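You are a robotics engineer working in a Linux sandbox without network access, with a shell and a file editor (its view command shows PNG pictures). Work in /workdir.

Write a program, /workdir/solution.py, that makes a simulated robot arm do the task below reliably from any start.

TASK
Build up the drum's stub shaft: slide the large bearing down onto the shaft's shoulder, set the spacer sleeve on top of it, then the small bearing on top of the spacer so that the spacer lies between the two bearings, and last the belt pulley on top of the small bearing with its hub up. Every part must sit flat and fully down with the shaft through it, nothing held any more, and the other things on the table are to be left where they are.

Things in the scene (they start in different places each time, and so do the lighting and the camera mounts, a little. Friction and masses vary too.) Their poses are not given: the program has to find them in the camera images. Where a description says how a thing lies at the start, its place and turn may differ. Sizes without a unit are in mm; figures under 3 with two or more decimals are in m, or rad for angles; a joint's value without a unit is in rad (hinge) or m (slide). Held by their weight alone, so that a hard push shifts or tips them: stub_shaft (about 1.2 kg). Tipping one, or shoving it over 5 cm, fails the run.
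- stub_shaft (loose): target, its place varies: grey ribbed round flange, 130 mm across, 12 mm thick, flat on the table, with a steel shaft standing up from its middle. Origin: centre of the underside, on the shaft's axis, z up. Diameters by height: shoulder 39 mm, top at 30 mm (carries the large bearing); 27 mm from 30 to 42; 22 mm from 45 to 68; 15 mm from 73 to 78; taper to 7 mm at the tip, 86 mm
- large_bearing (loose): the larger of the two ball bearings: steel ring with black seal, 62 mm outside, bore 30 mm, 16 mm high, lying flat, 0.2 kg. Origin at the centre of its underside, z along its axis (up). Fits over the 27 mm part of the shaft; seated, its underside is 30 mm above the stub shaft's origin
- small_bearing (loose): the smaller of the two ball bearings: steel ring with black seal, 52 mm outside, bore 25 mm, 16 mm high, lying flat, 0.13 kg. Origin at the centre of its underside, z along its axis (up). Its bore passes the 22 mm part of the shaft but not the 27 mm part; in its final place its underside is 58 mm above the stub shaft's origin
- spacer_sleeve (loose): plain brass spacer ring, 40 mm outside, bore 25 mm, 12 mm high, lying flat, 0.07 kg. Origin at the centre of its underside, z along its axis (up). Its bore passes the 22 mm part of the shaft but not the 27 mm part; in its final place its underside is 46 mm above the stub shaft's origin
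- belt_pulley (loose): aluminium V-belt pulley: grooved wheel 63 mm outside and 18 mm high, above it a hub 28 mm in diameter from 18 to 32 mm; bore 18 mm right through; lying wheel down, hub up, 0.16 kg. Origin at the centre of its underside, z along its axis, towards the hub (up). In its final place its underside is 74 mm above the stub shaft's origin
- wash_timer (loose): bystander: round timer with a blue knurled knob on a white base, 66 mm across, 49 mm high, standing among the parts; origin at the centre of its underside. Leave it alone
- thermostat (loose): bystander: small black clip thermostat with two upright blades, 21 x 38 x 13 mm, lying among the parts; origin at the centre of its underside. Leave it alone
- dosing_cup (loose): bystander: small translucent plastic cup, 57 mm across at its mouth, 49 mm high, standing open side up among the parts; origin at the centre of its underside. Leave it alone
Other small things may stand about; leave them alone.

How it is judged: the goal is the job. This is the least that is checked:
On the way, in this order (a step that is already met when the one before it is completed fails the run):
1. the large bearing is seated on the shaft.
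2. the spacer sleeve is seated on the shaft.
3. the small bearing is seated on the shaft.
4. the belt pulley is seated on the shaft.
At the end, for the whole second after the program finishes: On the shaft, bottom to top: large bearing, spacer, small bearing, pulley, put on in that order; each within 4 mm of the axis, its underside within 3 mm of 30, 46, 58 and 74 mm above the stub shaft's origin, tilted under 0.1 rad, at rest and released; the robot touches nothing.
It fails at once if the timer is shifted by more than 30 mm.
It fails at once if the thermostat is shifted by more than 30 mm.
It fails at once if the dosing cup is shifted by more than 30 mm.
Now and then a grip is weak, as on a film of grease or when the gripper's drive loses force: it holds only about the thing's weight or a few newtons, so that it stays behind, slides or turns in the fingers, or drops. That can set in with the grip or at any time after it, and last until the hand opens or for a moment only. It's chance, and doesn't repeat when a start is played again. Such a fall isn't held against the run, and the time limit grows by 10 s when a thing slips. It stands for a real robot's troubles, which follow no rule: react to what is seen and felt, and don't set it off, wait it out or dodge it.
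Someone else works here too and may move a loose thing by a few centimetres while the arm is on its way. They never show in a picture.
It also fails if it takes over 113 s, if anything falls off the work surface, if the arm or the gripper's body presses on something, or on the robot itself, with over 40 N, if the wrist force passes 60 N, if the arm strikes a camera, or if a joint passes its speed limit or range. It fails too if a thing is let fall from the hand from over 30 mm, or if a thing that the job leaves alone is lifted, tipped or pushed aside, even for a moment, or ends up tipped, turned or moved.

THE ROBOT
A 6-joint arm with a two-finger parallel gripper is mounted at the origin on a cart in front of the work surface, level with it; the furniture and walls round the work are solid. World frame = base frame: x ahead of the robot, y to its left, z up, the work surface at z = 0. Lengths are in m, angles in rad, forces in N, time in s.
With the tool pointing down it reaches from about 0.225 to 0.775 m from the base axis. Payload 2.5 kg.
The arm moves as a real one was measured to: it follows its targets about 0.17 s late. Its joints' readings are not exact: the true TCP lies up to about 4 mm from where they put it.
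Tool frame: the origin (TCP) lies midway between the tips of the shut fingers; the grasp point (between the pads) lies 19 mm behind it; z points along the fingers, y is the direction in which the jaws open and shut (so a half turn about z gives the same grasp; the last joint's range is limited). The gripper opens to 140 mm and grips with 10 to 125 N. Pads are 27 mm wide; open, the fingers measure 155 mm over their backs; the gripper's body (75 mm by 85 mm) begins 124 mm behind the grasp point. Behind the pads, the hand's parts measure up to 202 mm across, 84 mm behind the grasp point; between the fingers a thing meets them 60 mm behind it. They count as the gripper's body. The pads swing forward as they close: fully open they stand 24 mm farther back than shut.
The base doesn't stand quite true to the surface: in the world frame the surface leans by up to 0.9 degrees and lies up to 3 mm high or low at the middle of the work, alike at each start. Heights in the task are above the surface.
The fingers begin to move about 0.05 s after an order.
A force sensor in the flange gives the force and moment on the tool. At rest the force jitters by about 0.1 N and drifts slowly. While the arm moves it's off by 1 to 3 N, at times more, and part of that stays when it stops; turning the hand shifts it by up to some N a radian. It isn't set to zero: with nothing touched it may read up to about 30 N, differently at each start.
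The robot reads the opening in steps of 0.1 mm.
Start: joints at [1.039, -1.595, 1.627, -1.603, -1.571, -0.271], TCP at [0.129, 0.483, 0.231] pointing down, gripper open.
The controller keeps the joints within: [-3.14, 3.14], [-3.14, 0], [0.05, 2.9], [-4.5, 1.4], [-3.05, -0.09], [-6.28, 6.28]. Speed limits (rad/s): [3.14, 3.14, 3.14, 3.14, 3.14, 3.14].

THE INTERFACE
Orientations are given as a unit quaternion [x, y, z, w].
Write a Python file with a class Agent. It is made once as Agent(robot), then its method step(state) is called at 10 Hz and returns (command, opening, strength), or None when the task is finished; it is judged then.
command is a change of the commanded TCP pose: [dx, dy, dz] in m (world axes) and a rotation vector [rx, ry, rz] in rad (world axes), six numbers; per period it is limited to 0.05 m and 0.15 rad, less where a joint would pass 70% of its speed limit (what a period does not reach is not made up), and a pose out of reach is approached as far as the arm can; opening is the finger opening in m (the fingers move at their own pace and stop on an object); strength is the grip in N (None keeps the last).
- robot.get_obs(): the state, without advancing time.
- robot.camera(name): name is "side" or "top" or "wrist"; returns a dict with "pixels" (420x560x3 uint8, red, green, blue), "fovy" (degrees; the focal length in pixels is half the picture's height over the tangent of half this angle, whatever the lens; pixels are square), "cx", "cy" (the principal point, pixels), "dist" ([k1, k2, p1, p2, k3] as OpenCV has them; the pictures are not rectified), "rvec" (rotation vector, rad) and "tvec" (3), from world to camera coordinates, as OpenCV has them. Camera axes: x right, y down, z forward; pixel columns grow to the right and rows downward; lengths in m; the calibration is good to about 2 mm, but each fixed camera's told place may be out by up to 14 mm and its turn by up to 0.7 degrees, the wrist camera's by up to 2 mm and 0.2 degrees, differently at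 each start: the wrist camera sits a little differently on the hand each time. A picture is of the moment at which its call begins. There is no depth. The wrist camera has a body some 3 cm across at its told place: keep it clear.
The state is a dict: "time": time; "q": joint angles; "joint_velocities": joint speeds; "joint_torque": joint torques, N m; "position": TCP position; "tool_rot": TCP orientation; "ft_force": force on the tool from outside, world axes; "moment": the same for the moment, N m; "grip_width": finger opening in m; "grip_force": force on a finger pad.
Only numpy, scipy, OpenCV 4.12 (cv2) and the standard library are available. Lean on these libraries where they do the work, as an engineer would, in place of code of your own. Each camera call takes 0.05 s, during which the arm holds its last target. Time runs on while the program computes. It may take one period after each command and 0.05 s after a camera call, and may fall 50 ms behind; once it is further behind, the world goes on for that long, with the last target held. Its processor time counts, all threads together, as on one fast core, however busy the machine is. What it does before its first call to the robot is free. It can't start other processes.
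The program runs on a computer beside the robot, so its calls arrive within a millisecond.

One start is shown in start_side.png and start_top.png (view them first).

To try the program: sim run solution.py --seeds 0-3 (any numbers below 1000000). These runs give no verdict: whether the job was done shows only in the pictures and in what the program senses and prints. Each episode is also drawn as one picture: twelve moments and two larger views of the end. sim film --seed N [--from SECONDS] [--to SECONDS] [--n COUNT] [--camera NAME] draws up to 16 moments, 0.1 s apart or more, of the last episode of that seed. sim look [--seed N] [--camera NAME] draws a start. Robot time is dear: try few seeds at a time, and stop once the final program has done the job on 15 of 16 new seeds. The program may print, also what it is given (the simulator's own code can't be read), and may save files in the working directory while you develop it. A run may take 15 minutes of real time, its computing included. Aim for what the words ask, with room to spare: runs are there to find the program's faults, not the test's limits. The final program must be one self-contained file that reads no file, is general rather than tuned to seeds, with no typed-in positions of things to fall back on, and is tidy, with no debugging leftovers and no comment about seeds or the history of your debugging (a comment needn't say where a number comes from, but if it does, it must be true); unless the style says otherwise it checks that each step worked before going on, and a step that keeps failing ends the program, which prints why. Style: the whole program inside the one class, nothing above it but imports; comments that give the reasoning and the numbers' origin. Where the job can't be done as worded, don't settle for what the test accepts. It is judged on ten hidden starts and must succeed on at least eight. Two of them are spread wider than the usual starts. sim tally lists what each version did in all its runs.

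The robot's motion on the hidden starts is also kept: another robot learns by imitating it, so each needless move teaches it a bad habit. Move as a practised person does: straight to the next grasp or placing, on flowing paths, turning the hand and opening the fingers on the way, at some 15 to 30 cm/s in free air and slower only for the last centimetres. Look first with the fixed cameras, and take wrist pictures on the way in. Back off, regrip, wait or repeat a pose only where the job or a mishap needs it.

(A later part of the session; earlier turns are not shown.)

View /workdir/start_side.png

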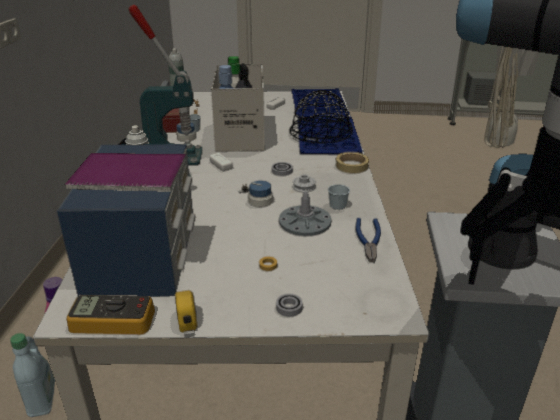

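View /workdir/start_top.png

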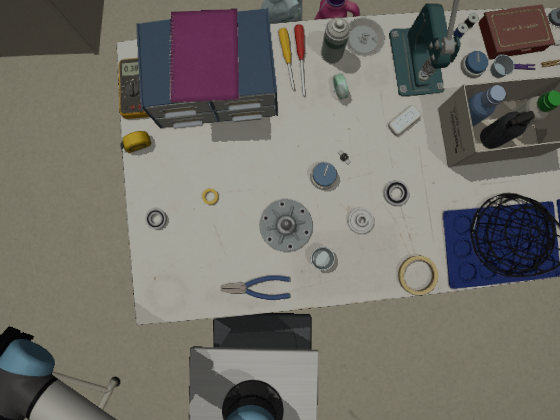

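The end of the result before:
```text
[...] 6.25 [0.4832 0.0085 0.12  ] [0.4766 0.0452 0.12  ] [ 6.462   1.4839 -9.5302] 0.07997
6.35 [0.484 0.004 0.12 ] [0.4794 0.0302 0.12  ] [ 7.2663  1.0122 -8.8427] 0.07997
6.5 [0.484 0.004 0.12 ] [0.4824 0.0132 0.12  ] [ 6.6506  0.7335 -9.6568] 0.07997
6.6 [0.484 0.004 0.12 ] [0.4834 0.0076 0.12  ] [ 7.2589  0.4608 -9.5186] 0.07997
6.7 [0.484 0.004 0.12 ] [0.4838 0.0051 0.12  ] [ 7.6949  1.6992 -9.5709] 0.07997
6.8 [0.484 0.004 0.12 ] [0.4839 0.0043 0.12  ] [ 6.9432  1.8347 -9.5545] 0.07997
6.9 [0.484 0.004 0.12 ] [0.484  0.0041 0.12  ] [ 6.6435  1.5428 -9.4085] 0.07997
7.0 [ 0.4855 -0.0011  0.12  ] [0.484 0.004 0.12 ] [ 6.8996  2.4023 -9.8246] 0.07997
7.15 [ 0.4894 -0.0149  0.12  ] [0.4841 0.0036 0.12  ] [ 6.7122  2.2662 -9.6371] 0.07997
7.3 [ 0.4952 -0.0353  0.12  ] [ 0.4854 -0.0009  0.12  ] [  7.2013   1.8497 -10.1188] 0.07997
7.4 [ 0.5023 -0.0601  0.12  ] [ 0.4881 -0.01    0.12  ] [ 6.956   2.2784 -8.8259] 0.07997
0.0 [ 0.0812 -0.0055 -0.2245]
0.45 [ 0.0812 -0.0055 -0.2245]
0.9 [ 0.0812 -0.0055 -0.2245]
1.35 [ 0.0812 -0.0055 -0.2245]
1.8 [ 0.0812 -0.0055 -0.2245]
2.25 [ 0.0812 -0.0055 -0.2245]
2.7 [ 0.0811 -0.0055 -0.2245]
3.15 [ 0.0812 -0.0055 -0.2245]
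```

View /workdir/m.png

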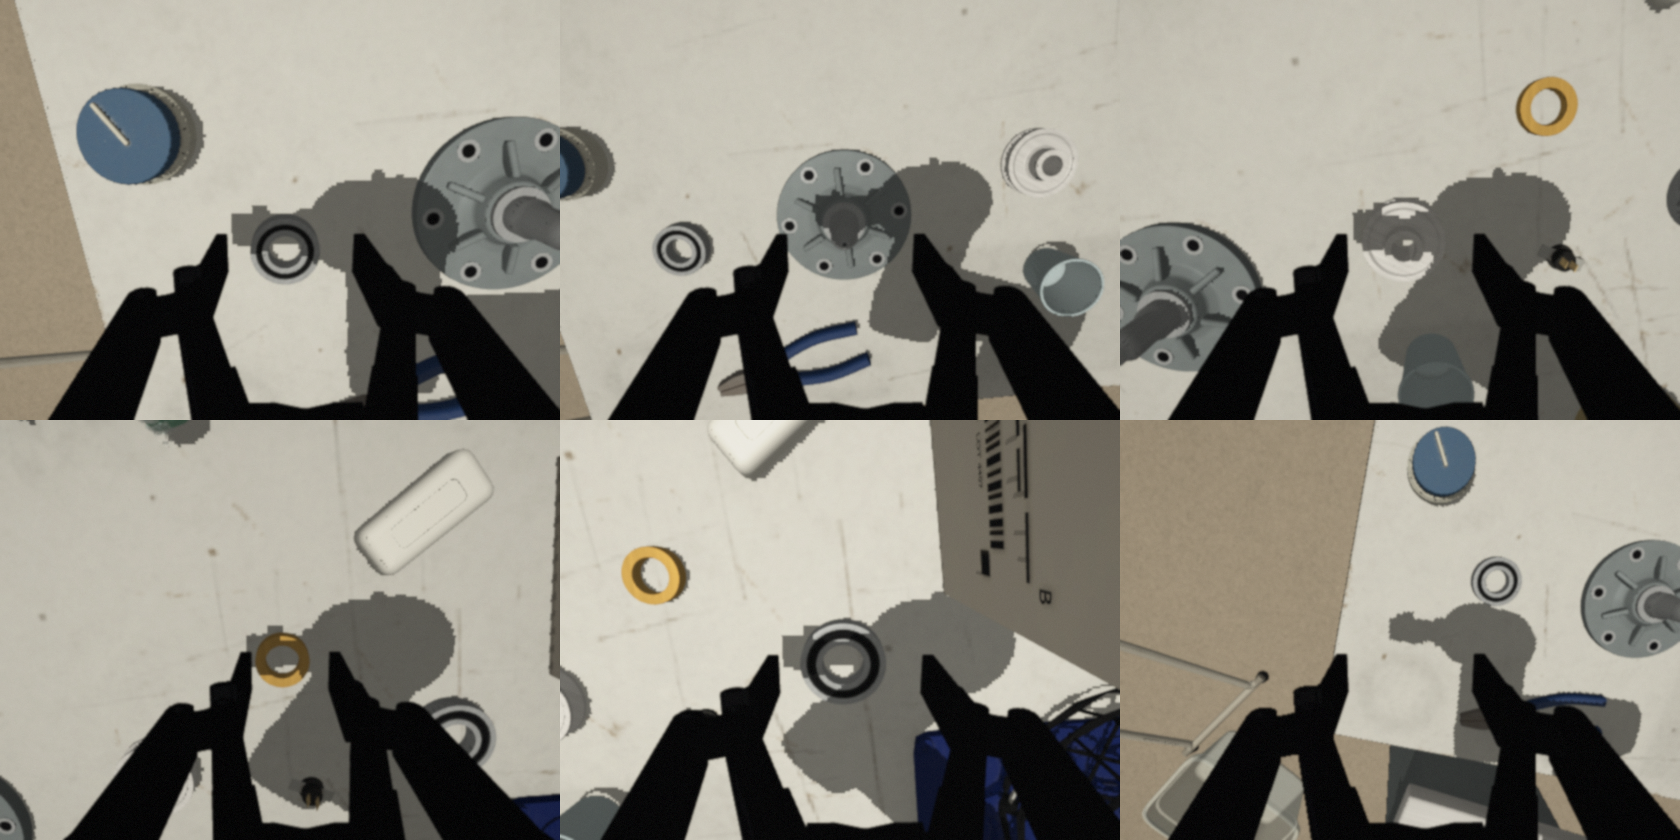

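```bash
cd /workdir; cat > /tmp/b.py <<'E'
import pickle,numpy as np,cv2
log,pics=pickle.load(open('/workdir/data/p1.pkl','rb'))
P={t:c['pixels'][...,::-1] for t,o,c in pics}
def cr(t,x,y,r,g=1):
    im=cv2.copyMakeBorder(P[t],100,100,100,100,0)[y+100-r:y+100+r,x+100-r:x+100+r]
    im=cv2.resize(im,(520,520),interpolation=cv2.INTER_CUBIC)
    return im
L=[cr('small',285,248,50),cr('small',490,205,100),cr('shaft',285,213,75),cr('shaft',478,162,50),cr('pulley',283,238,55),cr('pulley',427,106,45),cr('large',283,240,55),cr('shaft',122,247,40),cr('pulley',50,300,90)]
cv2.imwrite('m.png',np.vstack([np.hstack(L[i:i+3]) for i in(0,3,6)]))
E
python3 /tmp/b.py
```

View /workdir/m.png

View /workdir/pics/film_25_0.png

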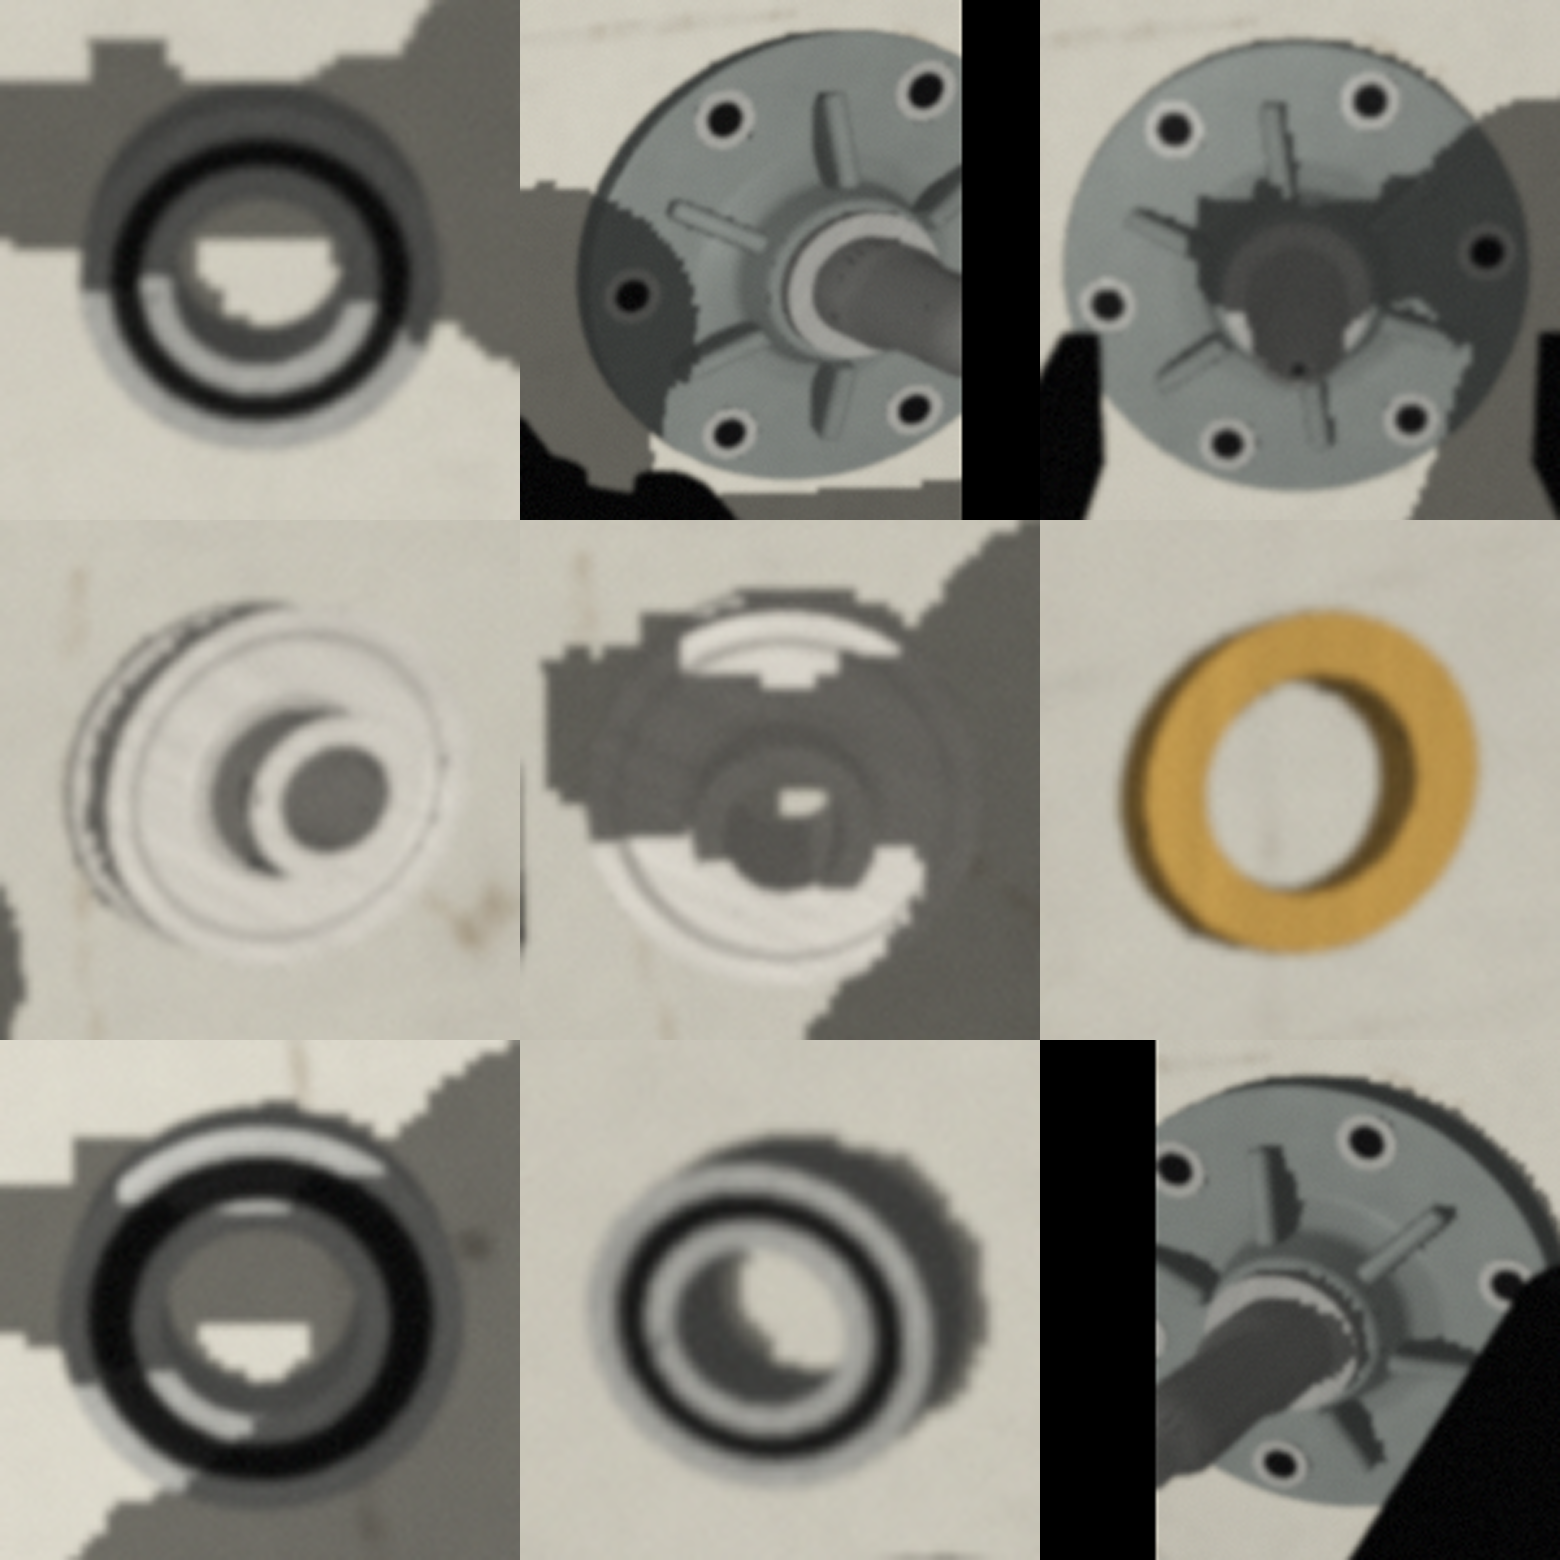

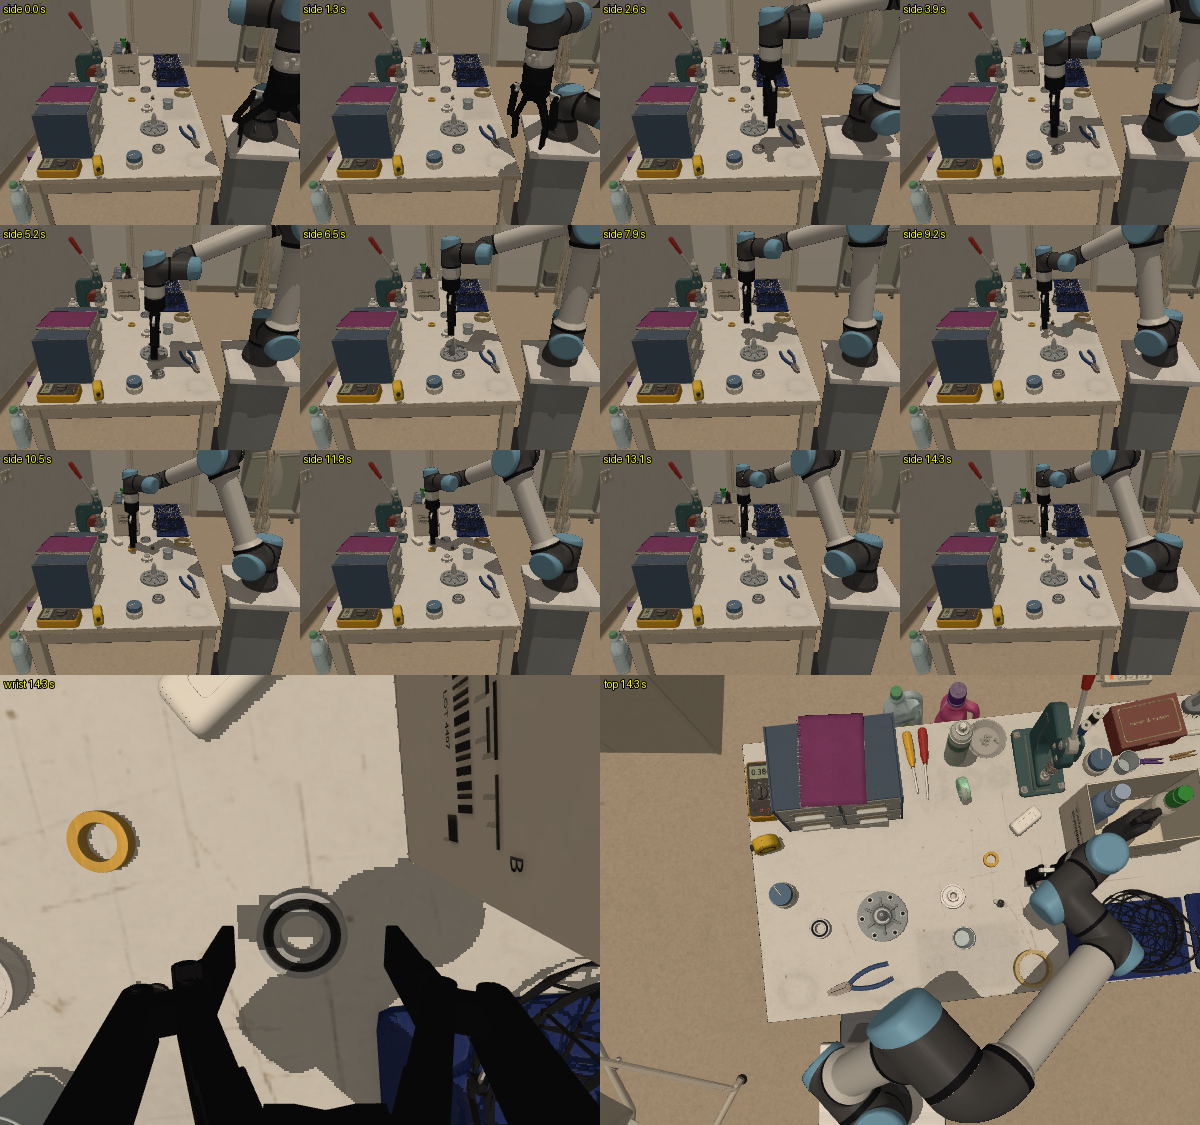

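```bash
cd /workdir; cat > /tmp/c.py <<'E'
import pickle,numpy as np,cv2
from scipy.optimize import least_squares,minimize
np.set_printoptions(precision=4,suppress=True,linewidth=200)
log,pics=pickle.load(open('/workdir/data/p1.pkl','rb'))
def K(c):
    f=210/np.tan(np.radians(c['fovy']/2));return np.array([[f,0,c['cx']],[0,f,c['cy']],[0,0,1]])
def proj(c,P): return cv2.projectPoints(P.reshape(-1,3),c['rvec'],c['tvec'],K(c),c['dist'])[0].reshape(*P.shape[:-1],2).astype('f4')
def polar(c,p,rs):
    a=np.linspace(0,2*np.pi,90,endpoint=False)
    P=np.stack([p[0]+rs[None]*np.cos(a)[:,None],p[1]+rs[None]*np.sin(a)[:,None],p[2]+0*rs[None]*a[:,None]],-1)
    uv=proj(c,P);g=np.log(c['pixels'].astype('f4').mean(2)+15)
    return cv2.remap(g,uv[...,0],uv[...,1],cv2.INTER_CUBIC),uv
for name,p,r0,r1 in [('small',[.454,.164,.016],.015,.023),('large',[.57,-.412,.016],.018,.028),('spacer',[.632,-.28,.012],.011,.022),('pulley',[.536,-.178,.018],.024,.030),('hub',[.536,-.178,.032],.007,.011),('flange',[.484,.004,.012],.062,.068)]:
    vs=[c for t,o,c in pics if (lambda uv:(uv[:,0]>5).all() and (uv[:,0]<555).all() and (uv[:,1]>5).all() and (uv[:,1]<260).all())(polar(c,p,np.array([r1]))[1][:,0]+0*1)]
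    rs=np.arange(r0,r1,.0004)
    def f(x):
        s=0
        for c in vs[::max(1,len(vs)//6)]:
            d=np.diff(polar(c,x/1000,rs)[0],axis=1);s-=(np.tanh(d*20).mean(0)**2).sum()
        return s
    if not vs: print(name,'none');continue
    b=min((np.array(p)*1000+[dx,dy,0] for dx in range(-12,13,2) for dy in range(-12,13,2)),key=f)
    x=minimize(f,b,method='Nelder-Mead',options=dict(initial_simplex=b+np.r_[np.zeros((1,3)),np.eye(3)*2],xatol=.05)).x
    rs=np.arange(0.004,r1+.008,.0002)
    pr=np.mean([np.median(np.diff(polar(c,x/1000,rs)[0],axis=1),0) for c in vs],0);m=(rs[1:]+rs[:-1])*500
    print(name,len(vs),x,[(round(m[i],1),round(float(pr[i]*5),3)) for i in range(1,len(pr)-1) if abs(pr[i])>abs(pr[i-1]) and abs(pr[i])>=abs(pr[i+1]) and abs(pr[i])>.002])
E
python3 /tmp/c.py | sed 's/np.float64//g'
```

```text
small 18 [438.9191 167.1592  15.6791] [((4.5), -0.013), ((5.1), -0.015), ((5.5), -0.014), ((7.7), -0.029), ((8.7), -0.035), ((9.9), -0.041), ((12.7), 0.066), ((17.7), -0.439), ((20.3), 0.438), ((25.5), 0.033), ((26.3), 0.037), ((27.1), 0.033)]
large none
spacer 15 [ 625.6042 -275.1608    9.784 ] [((11.5), -0.156), ((13.9), 0.045), ((18.3), -0.019), ((20.5), 0.144)]
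pulley 7 [ 526.2334 -174.0629   18.0871] [((13.3), 0.097), ((13.7), 0.096), ((15.3), 0.042), ((16.5), 0.046), ((25.5), -0.045), ((27.5), 0.048), ((31.1), -0.026)]
hub 9 [ 526.0242 -174.9028   31.4179] [((8.9), 0.156), ((13.5), -0.021)]
flange 6 [472.0648   7.0402   8.3626] [((4.5), 0.018), ((8.3), -0.01), ((8.7), -0.012), ((14.5), -0.013), ((15.5), -0.012), ((24.1), 0.011), ((28.5), 0.01), ((29.1), 0.01), ((29.5), 0.01), ((62.5), -0.014), ((65.5), 0.15), ((65.9), 0.15)]
```

```bash
cd /workdir; cat > /tmp/d.py <<'E'
import pickle,numpy as np,cv2
from scipy.optimize import least_squares
np.set_printoptions(precision=4,suppress=True,linewidth=200)
log,pics=pickle.load(open('/workdir/data/p1.pkl','rb'))
def K(c):
    f=210/np.tan(np.radians(c['fovy']/2));return np.array([[f,0,c['cx']],[0,f,c['cy']],[0,0,1]])
def proj(c,P): return cv2.projectPoints(P.reshape(-1,3),c['rvec'],c['tvec'],K(c),c['dist'])[0].reshape(*P.shape[:-1],2)
# bolt holes, triangulated
c=[c for t,o,c in pics if t=='shaft'][0]
uv0=np.array([[248.5,175],[305,167],[339,210.5],[317,259],[263.7,266],[229,226]])
Rm=cv2.Rodrigues(c['rvec'])[0];C=-Rm.T@c['tvec'];d=(np.c_[uv0,np.ones(6)]@np.linalg.inv(K(c)).T)@Rm
H=C+d*((0.011-C[2])/d[:,2])[:,None]
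out=[]
for h in H:
    obs=[]
    for t,o,c in pics:
        u=proj(c,h[None])[0]
        if not(12<u[0]<548 and 12<u[1]<400):continue
        g=c['pixels'].astype('f4').mean(2)
        for it in range(3):
            p=cv2.getRectSubPix(g,(13,13),tuple(u));yy,xx=np.mgrid[-6:7,-6:7]
            w=np.clip(np.percentile(p,60)*.7-p,0,None)*(xx**2+yy**2<40)
            if w.sum()<1:break
            u=u+[(w*xx).sum()/w.sum(),(w*yy).sum()/w.sum()]
        else:
            if np.percentile(p,60)>40: obs.append((c,u))
    r=least_squares(lambda x:np.concatenate([proj(c,x[None]/1000)[0]-u for c,u in obs]),h*1000,loss='cauchy',f_scale=.3)
    print(len(obs),r.x,np.median(abs(r.fun)));out.append(r.x)
out=np.array(out);m=out.mean(0);print(m,np.linalg.norm(out-m,axis=1),np.linalg.lstsq((out-m)[:,:2],(out-m)[:,2],rcond=None)[0],np.degrees(np.arctan2(*(out-m)[:,1::-1].T)))
# top crops of the pulley
px=[(339,157),(820,143),(1164,158),(389,607),(939,560),(1249,556),(449,934),(646,889),(1463,896),(396,1222),(975,1277),(1434,1233)]
px2=[(200,165),(927,195),(1172,181),(297,541),(967,495),(1187,543),(119,877),(816,782),(1195,882),(164,1234),(890,1210),(1448,1176)]
L=[];G={}
for k,pp in enumerate((px,px2)):
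    m=cv2.imread(f'/workdir/m{k}.png')
    for i,(u,v) in enumerate(pp):
        L.append(cv2.resize(m[v-28:v+28,u-28:u+28],(250,250),interpolation=cv2.INTER_CUBIC));G[k*12+i]=(.85-.002*(v%350),.5-.002*(u%525))
pickle.dump(G,open('/workdir/data/pulley_gt.pkl','wb'))
cv2.imwrite('/workdir/m.png',np.vstack([np.hstack(L[i:i+6]) for i in range(0,24,6)]))
E
python3 /tmp/d.py
```

View /workdir/m.png

```text
19 [513.8284  39.9182  12.5793] 0.3511850396327816
21 [521.8315 -12.5802  12.3922] 0.283513368138955
19 [480.3528 -44.9034  13.6422] 0.3884242333108716
19 [430.5205 -25.9767  12.5531] 0.20594250080976906
21 [423.3318  27.1947  13.7558] 0.37850802756787516
20 [464.3086  59.0675  11.966 ] 0.2922947768978048
[472.3623   7.12    12.8147] [52.8698 53.2493 52.64   53.3497 52.9893 52.575 ] [-0.0062 -0.0071] [  38.3427  -21.714   -81.2679 -141.6561  157.7342   98.8127]
```

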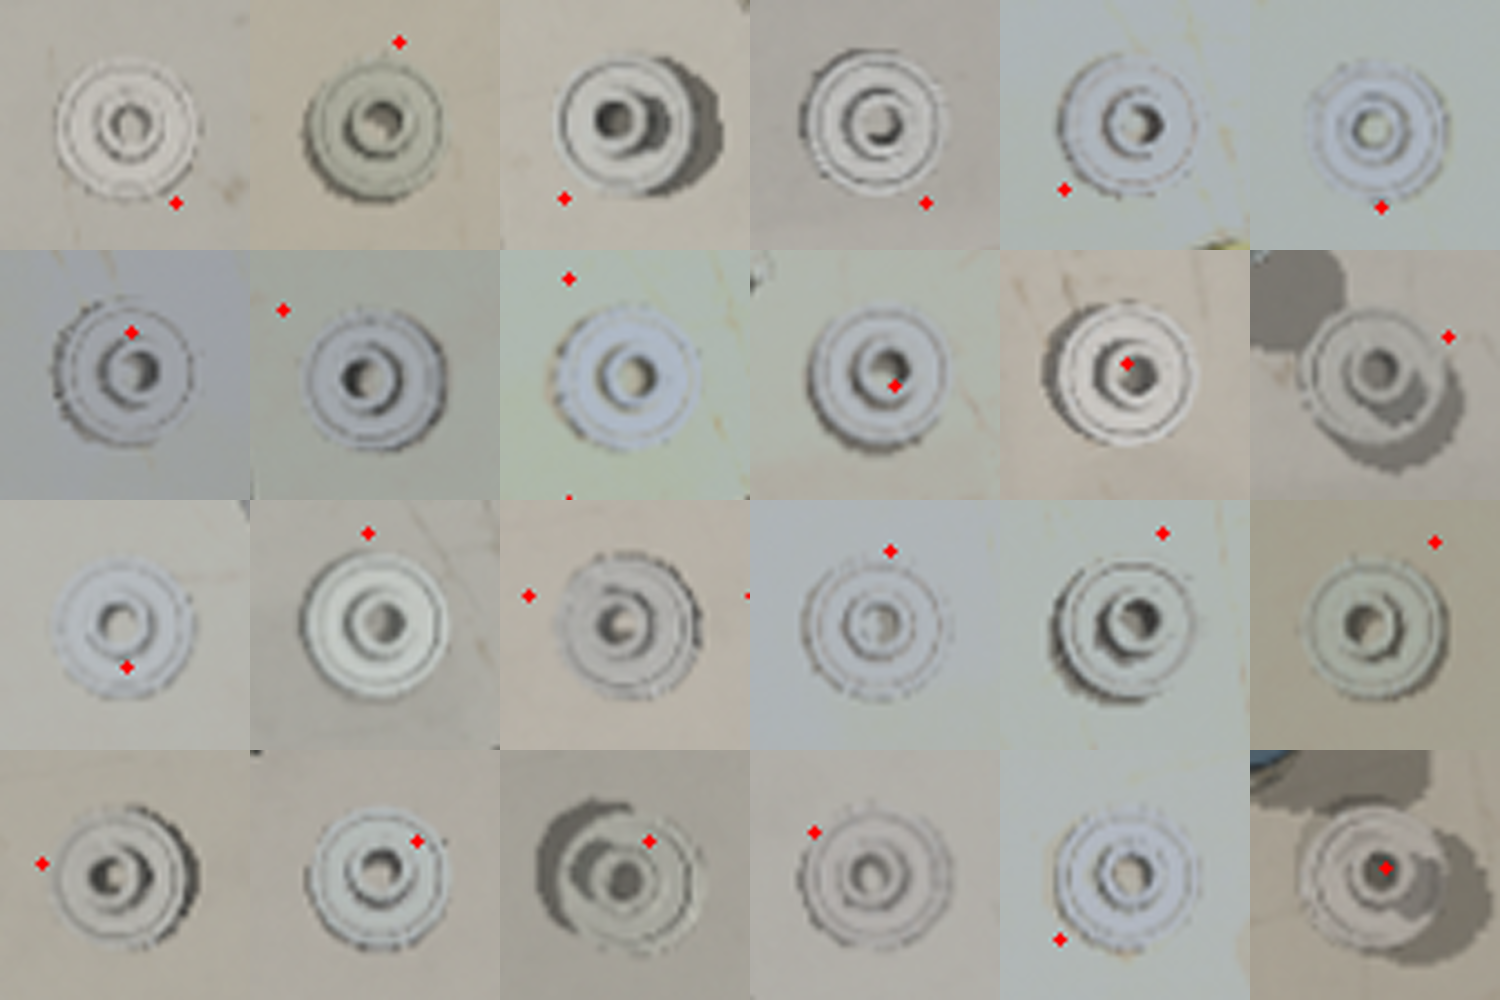

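```bash
cd /workdir; cat > vis.py <<'E'
from types import SimpleNamespace
import cv2, numpy as np
class V:
    MARKS = {
     'large': [(20.5,16,-1),(26.3,16,1),(15,16,0),(31,16,0)],
     'small': [(17.0,16,-1),(21.0,16,1),(12.5,16,0),(26,16,0)],
     'spacer':[(12.5,12,1),(20,12,-1)],
     'pulley':[(25,18,-1),(28,18,1),(16,18,1),(9,32,1),(31.5,18,0)],
     'shaft':[(65,12,1),(65,12,0)],
    }
    def view(s,c):
        px=c['pixels'];f=px.shape[0]/2/np.tan(np.radians(c['fovy'])/2)
        R=cv2.Rodrigues(np.asarray(c['rvec'],float))[0];t=np.asarray(c['tvec'],float)
        log=np.log(px.astype(np.float32)+12)
        return SimpleNamespace(K=np.array([[f,0,c['cx']],[0,f,c['cy']],[0,0,1]]),dist=np.asarray(c['dist'],float),R=R,t=t,eye=-R.T@t,log=log,
            grey=log@np.float32([1/3]*3),yellow=log@np.float32([.5,.5,-1]))
    def plan(s,v,img,corner,cell,shape,z):
        H=v.R@np.array([[cell,0,corner[0]],[0,cell,corner[1]],[0,0,z]]);H[:,2]+=v.t
        mx,my=cv2.initUndistortRectifyMap(v.K,v.dist,np.linalg.inv(H),np.eye(3),shape,cv2.CV_32FC1)
        return cv2.remap(img,mx,my,cv2.INTER_CUBIC,borderMode=cv2.BORDER_REPLICATE)
    def score(s,v,name,corner,cell,shape,z0,eps=.01):
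        tot=0;F={}
        img=v.yellow if name=='spacer' else v.grey
        if name=='spacer':eps*=6
        for r,h,sg in s.MARKS[name]:
            if h not in F:
                p=s.plan(v,img,corner,cell,shape,z0+h/1000)
                gx,gy=cv2.Sobel(p,cv2.CV_32F,1,0,scale=1/8),cv2.Sobel(p,cv2.CV_32F,0,1,scale=1/8)
                m=np.sqrt(gx*gx+gy*gy+eps**2);F[h]=gx/m,gy/m
            gx,gy=F[h];rr=r/1000/cell;n=int(rr+2);y,x=np.mgrid[-n:n+1,-n:n+1];a=np.arctan2(y,x)
            w=np.clip(1-abs(np.hypot(x,y)-rr),0,1);w/=w.sum()
            if sg: tot=tot+sg*(cv2.filter2D(gx,-1,w*np.cos(a))+cv2.filter2D(gy,-1,w*np.sin(a)))
            else: tot=tot+cv2.filter2D(gx*gx-gy*gy,-1,w*np.cos(2*a))+cv2.filter2D(2*gx*gy,-1,w*np.sin(2*a))
        return tot/len(s.MARKS[name])
E
cat > /tmp/e.py <<'E'
import sys;sys.path.insert(0,'/workdir')
import pickle,time
from vis import *
np.set_printoptions(precision=3,suppress=True,linewidth=200)
cv2.setNumThreads(1)
s=V();G=pickle.load(open('/workdir/data/pulley_gt.pkl','rb'))
for seed in range(24):
    d=pickle.load(open(f'/workdir/data/start{seed}.pkl','rb'));t=time.time();v=s.view(d['top']);o=''
    for n in s.MARKS:
        cell=.0015;sc=s.score(v,n,(.15,-.6),cell,(450,760),0)
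        o+=f' | {n}'
        for k in range(2):
            _,m,_,l=cv2.minMaxLoc(sc);p=np.array([.15,-.6])+cell*np.array(l);cv2.circle(sc,l,20,-1,-1)
            o+=f' {m:.2f}@{p[0]:.2f},{p[1]:.2f}'
            if n=='pulley' and k==0 and np.linalg.norm(p-G[seed])>.01:o+='WRONG'
    print(seed,o,round(time.time()-t,2))
E
python3 /tmp/e.py
```

```text
0  | large 0.83@0.57,-0.41 0.72@0.48,0.01 | small 0.70@0.45,0.17 0.59@0.57,-0.41 | spacer 0.96@0.63,-0.28 0.44@0.41,-0.58 | pulley 0.74@0.54,-0.18 0.33@0.54,0.27 | shaft 0.82@0.48,0.00 0.31@0.20,-0.07 0.64
1  | large 0.85@0.51,-0.23 0.72@0.45,0.16 | small 0.83@0.43,0.29 0.61@0.51,-0.22 | spacer 0.96@0.43,-0.09 0.38@0.40,-0.55 | pulley 0.63@0.56,-0.09 0.29@0.68,-0.58 | shaft 0.95@0.45,0.16 0.34@0.37,-0.52 0.65
2  | large 0.82@0.56,-0.35 0.66@0.55,0.01 | small 0.79@0.58,-0.14 0.55@0.56,-0.35 | spacer 0.97@0.48,-0.26 0.42@0.42,-0.58 | pulley 0.67@0.54,0.27 0.28@0.55,0.01 | shaft 0.77@0.55,0.01 0.33@0.20,-0.07 0.64
3  | large 0.75@0.54,-0.07 0.72@0.44,-0.26 | small 0.73@0.48,-0.37 0.52@0.44,-0.25 | spacer 0.97@0.60,-0.20 0.38@0.66,0.32 | pulley 0.80@0.34,-0.28 0.30@0.55,0.19 | shaft 0.82@0.54,-0.07 0.35@0.38,-0.55 0.65
4  | large 0.77@0.52,-0.09 0.72@0.59,-0.21 | small 0.73@0.52,0.18 0.54@0.59,-0.20 | spacer 0.96@0.43,-0.24 0.43@0.40,-0.57 | pulley 0.57@0.43,-0.33 0.35@0.67,-0.27 | shaft 0.90@0.52,-0.09 0.33@0.43,-0.53 0.63
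5  | large 0.73@0.58,0.05 0.68@0.51,-0.10 | small 0.72@0.60,0.23 0.47@0.51,-0.10 | spacer 0.96@0.53,-0.36 0.44@0.66,0.32 | pulley 0.60@0.44,0.10 0.28@0.82,-0.43 | shaft 0.94@0.58,0.05 0.32@0.37,-0.53 0.63
6  | large 0.76@0.54,-0.01 0.74@0.58,-0.27 | small 0.70@0.50,0.20 0.58@0.57,-0.27 | spacer 0.95@0.63,-0.15 0.42@0.74,0.34 | pulley 0.61@0.38,-0.40 0.29@0.63,-0.37 | shaft 0.81@0.54,-0.01 0.32@0.69,-0.58 0.63
7  | large 0.83@0.51,-0.31 0.76@0.60,-0.02 | small 0.84@0.56,-0.41 0.66@0.51,-0.31 | spacer 0.96@0.44,-0.18 0.44@0.42,-0.58 | pulley 0.62@0.47,0.26 0.30@0.68,-0.21 | shaft 0.90@0.59,-0.02 0.32@0.38,-0.54 0.54
8  | large 0.73@0.68,-0.25 0.70@0.58,0.16 | small 0.76@0.38,0.25 0.53@0.67,-0.25 | spacer 0.97@0.47,-0.13 0.43@0.67,0.32 | pulley 0.63@0.46,-0.33 0.27@0.59,0.16 | shaft 0.89@0.58,0.15 0.29@0.21,-0.08 0.54
9  | large 0.77@0.48,-0.13 0.68@0.62,-0.00 | small 0.80@0.50,0.29 0.58@0.47,-0.13 | spacer 0.96@0.47,0.18 0.42@0.42,-0.57 | pulley 0.67@0.51,-0.29 0.30@0.80,-0.57 | shaft 0.76@0.61,-0.00 0.33@0.46,-0.60 0.62
10  | large 0.76@0.60,-0.09 0.73@0.54,0.05 | small 0.84@0.49,0.29 0.53@0.59,-0.09 | spacer 0.95@0.42,-0.12 0.42@0.41,-0.57 | pulley 0.76@0.40,-0.40 0.30@0.54,-0.18 | shaft 0.96@0.54,0.05 0.34@0.44,-0.53 0.57
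11  | large 0.85@0.48,0.10 0.65@0.44,-0.10 | small 0.77@0.59,-0.09 0.50@0.48,0.09 | spacer 0.97@0.42,-0.35 0.45@0.39,-0.58 | pulley 0.53@0.49,-0.27 0.29@0.58,0.20 | shaft 0.82@0.44,-0.10 0.36@0.31,-0.41 0.53
12  | large 0.75@0.60,-0.01 0.70@0.47,-0.08 | small 0.78@0.46,-0.24 0.48@0.47,-0.07 | spacer 0.96@0.49,0.23 0.43@0.41,-0.56 | pulley 0.63@0.52,0.10 0.28@0.77,-0.57 | shaft 0.86@0.60,-0.01 0.34@0.44,-0.52 0.57
13  | large 0.76@0.60,0.23 0.74@0.52,0.05 | small 0.73@0.61,-0.21 0.55@0.59,0.22 | spacer 0.94@0.62,-0.32 0.44@0.42,-0.57 | pulley 0.80@0.46,-0.30 0.28@0.60,-0.42 | shaft 0.88@0.52,0.05 0.35@0.19,-0.03 0.55
14  | large 0.74@0.48,-0.10 0.67@0.60,0.12 | small 0.80@0.59,-0.38 0.55@0.49,-0.09 | spacer 0.97@0.51,-0.23 0.41@0.41,-0.57 | pulley 0.55@0.49,0.26 0.27@0.43,-0.57 | shaft 0.93@0.60,0.12 0.31@0.38,-0.53 0.56
15  | large 0.77@0.47,0.04 0.70@0.56,-0.23 | small 0.69@0.45,0.28 0.55@0.55,-0.23 | spacer 0.95@0.63,-0.11 0.45@0.41,-0.57 | pulley 0.64@0.47,-0.09 0.28@0.67,-0.20 | shaft 0.90@0.47,0.04 0.33@0.68,-0.48 0.54
16  | large 0.74@0.48,0.04 0.74@0.52,-0.28 | small 0.72@0.65,-0.18 0.62@0.52,-0.27 | spacer 0.96@0.50,0.16 0.42@0.74,0.33 | pulley 0.73@0.56,-0.38 0.31@0.63,0.31 | shaft 0.87@0.47,0.04 0.30@0.43,-0.51 0.53
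17  | large 0.75@0.49,-0.18 0.74@0.54,0.00 | small 0.79@0.62,-0.16 0.55@0.48,-0.18 | spacer 0.94@0.47,-0.38 0.42@0.46,-0.57 | pulley 0.64@0.46,0.23 0.32@0.68,-0.59 | shaft 0.87@0.54,0.00 0.27@0.36,-0.53 0.53
18  | large 0.78@0.51,-0.23 0.72@0.61,0.07 | small 0.80@0.49,-0.37 0.53@0.51,-0.22 | spacer 0.96@0.63,-0.13 0.43@0.41,-0.56 | pulley 0.64@0.49,0.27 0.37@0.60,-0.33 | shaft 0.96@0.61,0.07 0.30@0.20,-0.06 0.52
19  | large 0.79@0.60,-0.31 0.74@0.48,-0.04 | small 0.68@0.53,-0.24 0.56@0.59,-0.30 | spacer 0.94@0.46,0.13 0.43@0.42,-0.56 | pulley 0.70@0.69,-0.08 0.32@0.54,0.28 | shaft 0.93@0.48,-0.04 0.35@0.19,-0.03 0.52
20  | large 0.88@0.44,-0.33 0.57@0.51,-0.05 | small 0.86@0.54,-0.34 0.50@0.43,-0.33 | spacer 0.96@0.51,0.10 0.38@0.74,0.33 | pulley 0.46@0.48,0.21 0.27@0.66,-0.21 | shaft 0.67@0.51,-0.05 0.37@0.33,-0.38 0.53
21  | large 0.82@0.44,-0.23 0.67@0.63,0.09 | small 0.82@0.64,-0.19 0.63@0.44,-0.22 | spacer 0.95@0.61,-0.12 0.47@0.42,-0.57 | pulley 0.63@0.48,0.17 0.31@0.79,-0.57 | shaft 0.77@0.63,0.09 0.36@0.20,-0.07 0.54
22  | large 0.76@0.50,-0.09 0.73@0.53,0.25 | small 0.74@0.42,0.20 0.56@0.53,0.25 | spacer 0.97@0.65,-0.27 0.43@0.44,-0.57 | pulley 0.64@0.53,-0.23 0.25@0.82,-0.41 | shaft 0.75@0.50,-0.09 0.35@0.37,-0.54 0.57
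23  | large 0.83@0.49,0.12 0.54@0.58,-0.10 | small 0.83@0.52,-0.21 0.50@0.49,0.12 | spacer 0.96@0.49,0.27 0.43@0.75,0.33 | pulley 0.54@0.60,-0.29 0.29@0.49,-0.48 | shaft 0.89@0.58,-0.10 0.37@0.33,-0.41 0.62
```

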